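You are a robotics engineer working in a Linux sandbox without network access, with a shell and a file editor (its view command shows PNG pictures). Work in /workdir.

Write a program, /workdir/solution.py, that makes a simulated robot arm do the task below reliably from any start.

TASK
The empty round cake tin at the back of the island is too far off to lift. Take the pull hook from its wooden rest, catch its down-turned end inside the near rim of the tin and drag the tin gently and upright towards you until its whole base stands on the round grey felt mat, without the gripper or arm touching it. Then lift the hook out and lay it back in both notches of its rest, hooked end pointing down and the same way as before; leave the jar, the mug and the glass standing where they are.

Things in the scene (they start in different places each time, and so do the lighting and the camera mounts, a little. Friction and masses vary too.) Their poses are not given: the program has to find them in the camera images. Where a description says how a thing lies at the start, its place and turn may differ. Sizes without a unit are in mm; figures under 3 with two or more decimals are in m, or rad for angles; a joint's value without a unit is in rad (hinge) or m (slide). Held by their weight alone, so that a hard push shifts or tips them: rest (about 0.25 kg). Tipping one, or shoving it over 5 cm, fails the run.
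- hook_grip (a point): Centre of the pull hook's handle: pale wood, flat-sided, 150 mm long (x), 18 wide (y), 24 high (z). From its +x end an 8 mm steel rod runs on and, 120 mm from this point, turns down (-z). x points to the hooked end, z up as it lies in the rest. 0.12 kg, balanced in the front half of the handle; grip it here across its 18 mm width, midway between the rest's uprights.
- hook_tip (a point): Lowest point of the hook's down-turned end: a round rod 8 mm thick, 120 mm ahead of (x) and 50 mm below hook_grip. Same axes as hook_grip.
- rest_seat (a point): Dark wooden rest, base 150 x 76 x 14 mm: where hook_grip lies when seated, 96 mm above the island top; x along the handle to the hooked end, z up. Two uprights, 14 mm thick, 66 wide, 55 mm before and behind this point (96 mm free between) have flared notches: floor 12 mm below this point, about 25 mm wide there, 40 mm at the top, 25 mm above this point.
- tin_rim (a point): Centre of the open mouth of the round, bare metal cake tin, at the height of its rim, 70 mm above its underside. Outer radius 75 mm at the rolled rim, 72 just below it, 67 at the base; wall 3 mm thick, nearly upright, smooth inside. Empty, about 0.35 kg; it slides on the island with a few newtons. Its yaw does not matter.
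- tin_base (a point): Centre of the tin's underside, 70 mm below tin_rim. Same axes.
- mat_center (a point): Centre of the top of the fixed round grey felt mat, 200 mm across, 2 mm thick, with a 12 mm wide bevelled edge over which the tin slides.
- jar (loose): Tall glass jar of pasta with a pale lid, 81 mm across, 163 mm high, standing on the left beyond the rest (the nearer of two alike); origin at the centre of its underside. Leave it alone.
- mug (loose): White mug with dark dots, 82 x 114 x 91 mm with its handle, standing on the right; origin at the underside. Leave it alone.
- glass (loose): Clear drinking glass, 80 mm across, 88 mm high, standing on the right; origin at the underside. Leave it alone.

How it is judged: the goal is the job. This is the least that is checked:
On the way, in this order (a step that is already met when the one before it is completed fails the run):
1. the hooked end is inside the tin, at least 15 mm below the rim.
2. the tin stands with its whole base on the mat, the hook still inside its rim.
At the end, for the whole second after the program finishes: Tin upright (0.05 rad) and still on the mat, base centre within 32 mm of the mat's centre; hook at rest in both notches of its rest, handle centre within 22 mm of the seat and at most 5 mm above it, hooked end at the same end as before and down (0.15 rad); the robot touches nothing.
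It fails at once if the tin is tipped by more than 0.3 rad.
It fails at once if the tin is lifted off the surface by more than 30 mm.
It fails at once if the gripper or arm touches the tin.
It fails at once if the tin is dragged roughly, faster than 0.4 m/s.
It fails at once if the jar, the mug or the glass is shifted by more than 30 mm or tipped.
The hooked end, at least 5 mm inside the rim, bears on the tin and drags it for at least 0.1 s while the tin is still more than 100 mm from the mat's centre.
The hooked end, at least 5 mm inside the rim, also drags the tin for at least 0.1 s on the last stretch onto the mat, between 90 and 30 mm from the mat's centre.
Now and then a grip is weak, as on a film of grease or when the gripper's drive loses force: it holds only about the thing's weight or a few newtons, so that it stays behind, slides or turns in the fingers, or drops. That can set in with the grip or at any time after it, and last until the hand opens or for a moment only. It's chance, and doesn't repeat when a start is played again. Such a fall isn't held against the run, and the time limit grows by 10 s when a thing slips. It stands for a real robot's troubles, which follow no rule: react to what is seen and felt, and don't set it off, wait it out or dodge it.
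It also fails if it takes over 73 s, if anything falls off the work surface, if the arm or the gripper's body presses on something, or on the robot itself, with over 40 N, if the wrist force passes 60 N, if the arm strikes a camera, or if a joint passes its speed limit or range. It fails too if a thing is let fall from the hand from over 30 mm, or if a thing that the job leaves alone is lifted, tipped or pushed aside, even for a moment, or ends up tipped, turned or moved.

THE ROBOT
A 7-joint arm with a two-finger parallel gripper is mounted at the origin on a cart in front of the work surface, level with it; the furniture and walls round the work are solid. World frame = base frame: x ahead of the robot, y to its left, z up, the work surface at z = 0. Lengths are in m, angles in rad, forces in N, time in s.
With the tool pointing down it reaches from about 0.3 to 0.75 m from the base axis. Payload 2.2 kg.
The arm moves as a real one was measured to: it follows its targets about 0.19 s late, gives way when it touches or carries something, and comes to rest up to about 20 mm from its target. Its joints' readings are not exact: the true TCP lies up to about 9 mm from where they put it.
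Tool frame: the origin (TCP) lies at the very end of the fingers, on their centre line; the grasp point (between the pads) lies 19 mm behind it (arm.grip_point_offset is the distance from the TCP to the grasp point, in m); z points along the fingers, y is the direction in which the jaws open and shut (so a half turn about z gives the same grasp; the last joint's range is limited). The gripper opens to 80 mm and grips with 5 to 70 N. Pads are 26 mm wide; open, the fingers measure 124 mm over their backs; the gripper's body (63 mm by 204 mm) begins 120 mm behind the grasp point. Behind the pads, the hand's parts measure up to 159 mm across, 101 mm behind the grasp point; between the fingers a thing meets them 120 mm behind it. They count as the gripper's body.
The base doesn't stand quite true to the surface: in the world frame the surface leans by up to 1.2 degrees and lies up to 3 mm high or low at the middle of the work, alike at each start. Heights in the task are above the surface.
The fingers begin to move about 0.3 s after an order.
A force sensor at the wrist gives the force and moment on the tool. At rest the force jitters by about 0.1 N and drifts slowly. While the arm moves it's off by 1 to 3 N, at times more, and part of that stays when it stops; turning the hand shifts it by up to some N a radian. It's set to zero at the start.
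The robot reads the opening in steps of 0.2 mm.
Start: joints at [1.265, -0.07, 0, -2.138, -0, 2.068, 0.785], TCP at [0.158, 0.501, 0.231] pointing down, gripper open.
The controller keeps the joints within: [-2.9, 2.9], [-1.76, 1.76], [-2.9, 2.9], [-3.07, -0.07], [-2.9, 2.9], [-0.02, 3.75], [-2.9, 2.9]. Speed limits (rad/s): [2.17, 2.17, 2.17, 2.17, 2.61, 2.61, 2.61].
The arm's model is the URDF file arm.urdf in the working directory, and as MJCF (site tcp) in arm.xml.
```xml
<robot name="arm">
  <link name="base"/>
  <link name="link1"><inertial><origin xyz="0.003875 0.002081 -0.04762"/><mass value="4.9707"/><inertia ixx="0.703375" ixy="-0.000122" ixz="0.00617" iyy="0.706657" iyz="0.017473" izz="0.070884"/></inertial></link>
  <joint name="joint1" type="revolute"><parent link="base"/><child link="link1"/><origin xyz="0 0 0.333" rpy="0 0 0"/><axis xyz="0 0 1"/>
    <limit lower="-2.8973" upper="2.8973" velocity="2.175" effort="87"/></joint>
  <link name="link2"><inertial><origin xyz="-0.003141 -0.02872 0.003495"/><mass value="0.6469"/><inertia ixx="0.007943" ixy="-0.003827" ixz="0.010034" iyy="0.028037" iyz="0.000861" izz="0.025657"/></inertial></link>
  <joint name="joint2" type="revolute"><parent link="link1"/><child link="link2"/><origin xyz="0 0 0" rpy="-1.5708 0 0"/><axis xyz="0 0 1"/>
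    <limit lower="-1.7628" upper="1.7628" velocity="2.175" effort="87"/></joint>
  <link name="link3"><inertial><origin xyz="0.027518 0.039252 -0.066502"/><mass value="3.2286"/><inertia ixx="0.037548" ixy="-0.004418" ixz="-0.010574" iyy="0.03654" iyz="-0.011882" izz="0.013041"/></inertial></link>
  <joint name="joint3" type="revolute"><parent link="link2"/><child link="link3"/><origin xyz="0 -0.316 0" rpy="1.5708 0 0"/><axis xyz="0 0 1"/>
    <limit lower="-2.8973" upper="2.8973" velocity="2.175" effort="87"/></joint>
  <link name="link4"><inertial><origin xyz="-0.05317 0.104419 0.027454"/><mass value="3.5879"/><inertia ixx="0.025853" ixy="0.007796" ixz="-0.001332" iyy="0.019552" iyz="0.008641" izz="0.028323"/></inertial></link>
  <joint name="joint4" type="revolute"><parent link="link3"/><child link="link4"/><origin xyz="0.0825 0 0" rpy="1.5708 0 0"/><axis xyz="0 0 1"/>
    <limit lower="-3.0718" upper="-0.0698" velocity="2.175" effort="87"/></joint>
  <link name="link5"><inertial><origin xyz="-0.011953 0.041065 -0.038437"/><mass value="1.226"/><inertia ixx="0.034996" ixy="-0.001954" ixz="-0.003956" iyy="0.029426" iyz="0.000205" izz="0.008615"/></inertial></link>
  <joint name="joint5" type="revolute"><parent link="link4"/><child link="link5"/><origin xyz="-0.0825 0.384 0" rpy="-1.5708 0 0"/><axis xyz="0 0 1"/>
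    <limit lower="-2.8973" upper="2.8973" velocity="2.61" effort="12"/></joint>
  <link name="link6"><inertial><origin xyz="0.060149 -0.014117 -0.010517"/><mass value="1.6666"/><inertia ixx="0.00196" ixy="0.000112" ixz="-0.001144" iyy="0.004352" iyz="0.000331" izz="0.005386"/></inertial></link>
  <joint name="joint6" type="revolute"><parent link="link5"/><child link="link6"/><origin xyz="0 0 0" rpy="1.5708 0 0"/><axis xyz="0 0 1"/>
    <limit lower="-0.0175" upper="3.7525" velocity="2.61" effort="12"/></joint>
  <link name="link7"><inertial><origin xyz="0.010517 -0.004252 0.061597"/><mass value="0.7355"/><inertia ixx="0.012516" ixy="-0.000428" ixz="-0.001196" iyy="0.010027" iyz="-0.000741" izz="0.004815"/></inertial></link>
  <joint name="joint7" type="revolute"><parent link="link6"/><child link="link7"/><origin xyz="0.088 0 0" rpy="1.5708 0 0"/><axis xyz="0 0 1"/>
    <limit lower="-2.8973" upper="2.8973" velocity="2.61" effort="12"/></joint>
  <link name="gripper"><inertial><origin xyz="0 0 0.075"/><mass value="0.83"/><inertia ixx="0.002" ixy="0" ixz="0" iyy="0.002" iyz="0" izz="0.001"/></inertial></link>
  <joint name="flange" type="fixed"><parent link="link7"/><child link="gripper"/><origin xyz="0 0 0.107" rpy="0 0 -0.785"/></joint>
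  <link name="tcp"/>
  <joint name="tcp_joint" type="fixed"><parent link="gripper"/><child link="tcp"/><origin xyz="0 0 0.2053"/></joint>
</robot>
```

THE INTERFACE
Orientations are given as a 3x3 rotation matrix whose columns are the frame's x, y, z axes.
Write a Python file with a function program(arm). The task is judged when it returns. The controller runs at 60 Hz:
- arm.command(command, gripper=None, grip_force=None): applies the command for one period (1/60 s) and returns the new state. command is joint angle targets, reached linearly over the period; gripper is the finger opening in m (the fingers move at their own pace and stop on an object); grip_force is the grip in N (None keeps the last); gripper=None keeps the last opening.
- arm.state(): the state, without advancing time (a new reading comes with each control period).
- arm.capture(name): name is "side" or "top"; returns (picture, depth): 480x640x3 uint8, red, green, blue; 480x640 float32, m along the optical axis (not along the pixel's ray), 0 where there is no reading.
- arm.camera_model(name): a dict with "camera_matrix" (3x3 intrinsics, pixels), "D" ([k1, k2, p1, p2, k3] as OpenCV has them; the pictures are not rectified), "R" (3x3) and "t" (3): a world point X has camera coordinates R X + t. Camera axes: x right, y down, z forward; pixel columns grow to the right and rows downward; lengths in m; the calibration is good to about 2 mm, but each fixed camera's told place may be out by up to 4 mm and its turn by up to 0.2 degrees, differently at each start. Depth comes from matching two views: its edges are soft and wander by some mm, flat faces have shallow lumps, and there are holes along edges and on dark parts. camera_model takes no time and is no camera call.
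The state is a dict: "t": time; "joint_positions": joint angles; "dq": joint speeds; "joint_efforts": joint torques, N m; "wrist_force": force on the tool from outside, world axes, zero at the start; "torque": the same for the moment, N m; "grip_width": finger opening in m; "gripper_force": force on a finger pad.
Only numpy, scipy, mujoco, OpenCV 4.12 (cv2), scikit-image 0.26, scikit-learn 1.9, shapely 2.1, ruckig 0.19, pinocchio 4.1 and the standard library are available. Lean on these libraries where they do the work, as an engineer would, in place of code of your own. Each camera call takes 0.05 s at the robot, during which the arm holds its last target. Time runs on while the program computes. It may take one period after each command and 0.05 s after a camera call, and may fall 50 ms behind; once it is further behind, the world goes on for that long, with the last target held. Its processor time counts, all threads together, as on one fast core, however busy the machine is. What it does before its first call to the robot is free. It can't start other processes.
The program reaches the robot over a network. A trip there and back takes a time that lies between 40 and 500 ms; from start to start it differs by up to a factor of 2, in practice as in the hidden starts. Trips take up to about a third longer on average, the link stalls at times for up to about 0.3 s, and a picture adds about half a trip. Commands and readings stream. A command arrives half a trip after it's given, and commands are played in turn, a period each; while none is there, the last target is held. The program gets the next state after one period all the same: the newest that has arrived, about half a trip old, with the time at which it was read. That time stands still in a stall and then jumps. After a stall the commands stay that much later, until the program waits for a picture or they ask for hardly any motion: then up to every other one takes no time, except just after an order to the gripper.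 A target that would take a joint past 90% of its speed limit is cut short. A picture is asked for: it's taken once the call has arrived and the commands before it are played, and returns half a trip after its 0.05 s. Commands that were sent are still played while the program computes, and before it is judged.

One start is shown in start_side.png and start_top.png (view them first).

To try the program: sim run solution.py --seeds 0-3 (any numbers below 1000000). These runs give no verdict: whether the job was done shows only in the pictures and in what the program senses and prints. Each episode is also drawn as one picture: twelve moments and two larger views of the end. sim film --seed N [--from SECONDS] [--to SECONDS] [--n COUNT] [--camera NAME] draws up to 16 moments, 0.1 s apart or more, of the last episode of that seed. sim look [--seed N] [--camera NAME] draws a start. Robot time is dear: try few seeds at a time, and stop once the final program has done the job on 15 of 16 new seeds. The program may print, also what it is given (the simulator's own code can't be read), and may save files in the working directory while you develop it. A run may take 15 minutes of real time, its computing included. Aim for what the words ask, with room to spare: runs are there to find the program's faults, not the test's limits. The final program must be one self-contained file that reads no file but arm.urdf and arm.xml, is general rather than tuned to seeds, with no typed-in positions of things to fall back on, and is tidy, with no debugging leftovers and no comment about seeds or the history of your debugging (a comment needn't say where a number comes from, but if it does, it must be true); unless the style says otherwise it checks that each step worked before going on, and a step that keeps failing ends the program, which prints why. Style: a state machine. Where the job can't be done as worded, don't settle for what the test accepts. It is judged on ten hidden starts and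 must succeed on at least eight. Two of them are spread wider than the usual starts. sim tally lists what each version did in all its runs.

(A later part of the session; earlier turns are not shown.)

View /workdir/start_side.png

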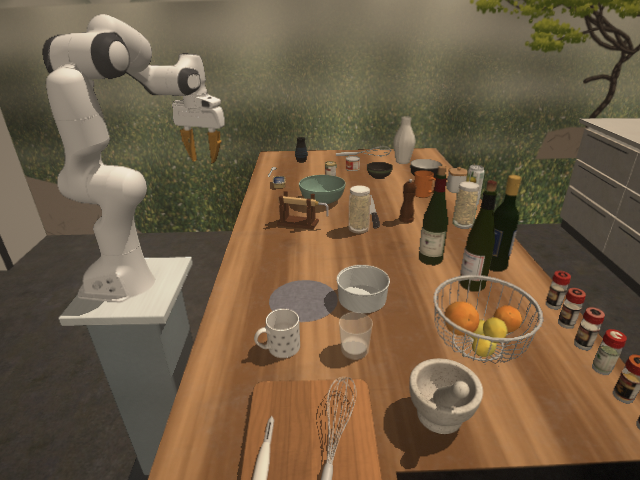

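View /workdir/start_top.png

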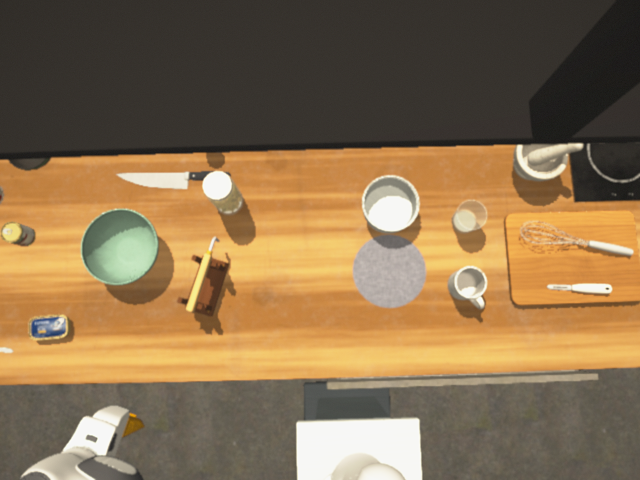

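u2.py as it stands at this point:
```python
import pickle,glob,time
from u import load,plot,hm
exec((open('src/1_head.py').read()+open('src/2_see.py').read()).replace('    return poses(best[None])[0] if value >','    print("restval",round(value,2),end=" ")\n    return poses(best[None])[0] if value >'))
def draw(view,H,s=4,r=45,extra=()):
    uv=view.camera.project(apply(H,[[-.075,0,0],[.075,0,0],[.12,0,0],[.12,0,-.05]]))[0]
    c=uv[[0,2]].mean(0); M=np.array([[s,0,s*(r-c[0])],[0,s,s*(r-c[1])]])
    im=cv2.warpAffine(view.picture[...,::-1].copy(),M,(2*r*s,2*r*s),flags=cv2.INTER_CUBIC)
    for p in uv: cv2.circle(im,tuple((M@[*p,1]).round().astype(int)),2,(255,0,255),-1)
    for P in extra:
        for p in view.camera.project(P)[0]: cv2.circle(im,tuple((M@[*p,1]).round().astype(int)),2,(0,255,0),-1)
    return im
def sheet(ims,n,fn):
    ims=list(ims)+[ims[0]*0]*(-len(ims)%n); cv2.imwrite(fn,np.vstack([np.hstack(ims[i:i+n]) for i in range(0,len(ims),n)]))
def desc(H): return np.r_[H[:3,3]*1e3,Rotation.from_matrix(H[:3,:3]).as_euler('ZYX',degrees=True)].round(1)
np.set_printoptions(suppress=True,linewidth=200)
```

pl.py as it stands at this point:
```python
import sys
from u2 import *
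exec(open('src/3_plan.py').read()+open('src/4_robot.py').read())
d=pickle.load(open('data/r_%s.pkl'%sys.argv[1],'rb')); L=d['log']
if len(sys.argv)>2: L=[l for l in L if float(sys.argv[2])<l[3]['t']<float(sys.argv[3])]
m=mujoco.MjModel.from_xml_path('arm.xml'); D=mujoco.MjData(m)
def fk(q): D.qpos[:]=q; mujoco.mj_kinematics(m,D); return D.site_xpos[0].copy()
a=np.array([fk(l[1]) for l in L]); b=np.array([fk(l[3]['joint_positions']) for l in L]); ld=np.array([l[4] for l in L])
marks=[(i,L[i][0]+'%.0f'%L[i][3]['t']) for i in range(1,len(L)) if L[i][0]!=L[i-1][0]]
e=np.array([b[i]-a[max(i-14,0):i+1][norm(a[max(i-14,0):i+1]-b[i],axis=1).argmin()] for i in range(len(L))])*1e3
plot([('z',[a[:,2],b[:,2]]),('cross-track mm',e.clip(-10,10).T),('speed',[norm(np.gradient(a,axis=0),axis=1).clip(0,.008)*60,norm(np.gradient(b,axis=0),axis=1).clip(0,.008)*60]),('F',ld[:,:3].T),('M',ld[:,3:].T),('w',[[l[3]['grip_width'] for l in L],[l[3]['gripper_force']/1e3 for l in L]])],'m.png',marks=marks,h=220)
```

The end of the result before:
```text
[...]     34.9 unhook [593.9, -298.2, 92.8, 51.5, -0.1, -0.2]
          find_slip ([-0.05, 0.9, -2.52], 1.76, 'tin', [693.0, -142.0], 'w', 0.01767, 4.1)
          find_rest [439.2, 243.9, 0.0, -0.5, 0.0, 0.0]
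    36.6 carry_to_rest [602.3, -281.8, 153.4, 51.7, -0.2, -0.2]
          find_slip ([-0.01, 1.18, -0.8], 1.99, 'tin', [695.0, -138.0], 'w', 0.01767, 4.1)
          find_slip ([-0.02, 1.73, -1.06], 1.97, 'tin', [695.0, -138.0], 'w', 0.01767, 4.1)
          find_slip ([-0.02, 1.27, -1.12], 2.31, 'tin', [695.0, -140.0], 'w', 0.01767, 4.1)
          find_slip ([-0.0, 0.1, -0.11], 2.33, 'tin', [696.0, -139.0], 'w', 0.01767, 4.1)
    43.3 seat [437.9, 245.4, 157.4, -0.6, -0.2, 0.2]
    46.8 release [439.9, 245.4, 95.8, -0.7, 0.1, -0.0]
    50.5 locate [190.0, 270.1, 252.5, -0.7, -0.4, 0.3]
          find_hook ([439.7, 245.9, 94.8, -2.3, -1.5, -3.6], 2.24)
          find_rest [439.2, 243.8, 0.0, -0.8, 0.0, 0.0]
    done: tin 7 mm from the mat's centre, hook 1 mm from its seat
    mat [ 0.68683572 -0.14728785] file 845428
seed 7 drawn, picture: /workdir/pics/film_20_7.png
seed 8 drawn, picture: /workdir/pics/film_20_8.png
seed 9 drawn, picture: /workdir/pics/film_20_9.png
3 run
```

```bash
cd /workdir; cat > sh.py <<'E'
import sys
from u2 import *
d=pickle.load(open('data/r_%s.pkl'%sys.argv[1],'rb')); ims=[]
C={n:Camera(m) for n,m in d['cams'].items()}
P=[p for p in d['pics'] if p[0] in sys.argv[2].split(',') and (len(sys.argv)<4 or float(sys.argv[3])<p[2]<float(sys.argv[4]))]
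def view(p):
    c=C[p[1]]; c.from_surface=p[6]; return View(c,p[3][0],p[3][1].astype(np.float32))
for i,p in enumerate(P):
    if p[0]=='locate':
        if p[1]=='top':
            a,b=view(p),view(P[i+1]); H,s=find_hook(a,b); print(p[2],desc(H),s); ims+=[draw(a,H,4,56),draw(b,H,4,56)]
    elif p[1]=='side':
        v=view(p); s,val=find_slip(v,p[4],p[5]); ims.append(draw(v,p[4]@slip_pose(s)@p[5],4,56)); print(p[0],p[2],s,val)
sheet(ims,4,'m2.png')
E
python sh.py 823440 locate; python pl.py 823440 5 70; sim film --seed 8 --from 38.6 --to 69 --n 16
```

View /workdir/m2.png

View /workdir/m.png

```text
13.35 [424.7 178.2  94.6 -12.9  -1.4  -2.8] 2.156256128285278
44.4417 [448.5 101.7  23.1  29.4  -7.3  91.3] 1.8722967623348707
57.5083 [449.9 101.1  23.3  29.2  -7.1  88.8] 1.865409159134107
71.525 [462.5  87.6  14.2  29.9   0.4  94.2] 1.7922870478332742
picture: /workdir/pics/part_0_8.png
```

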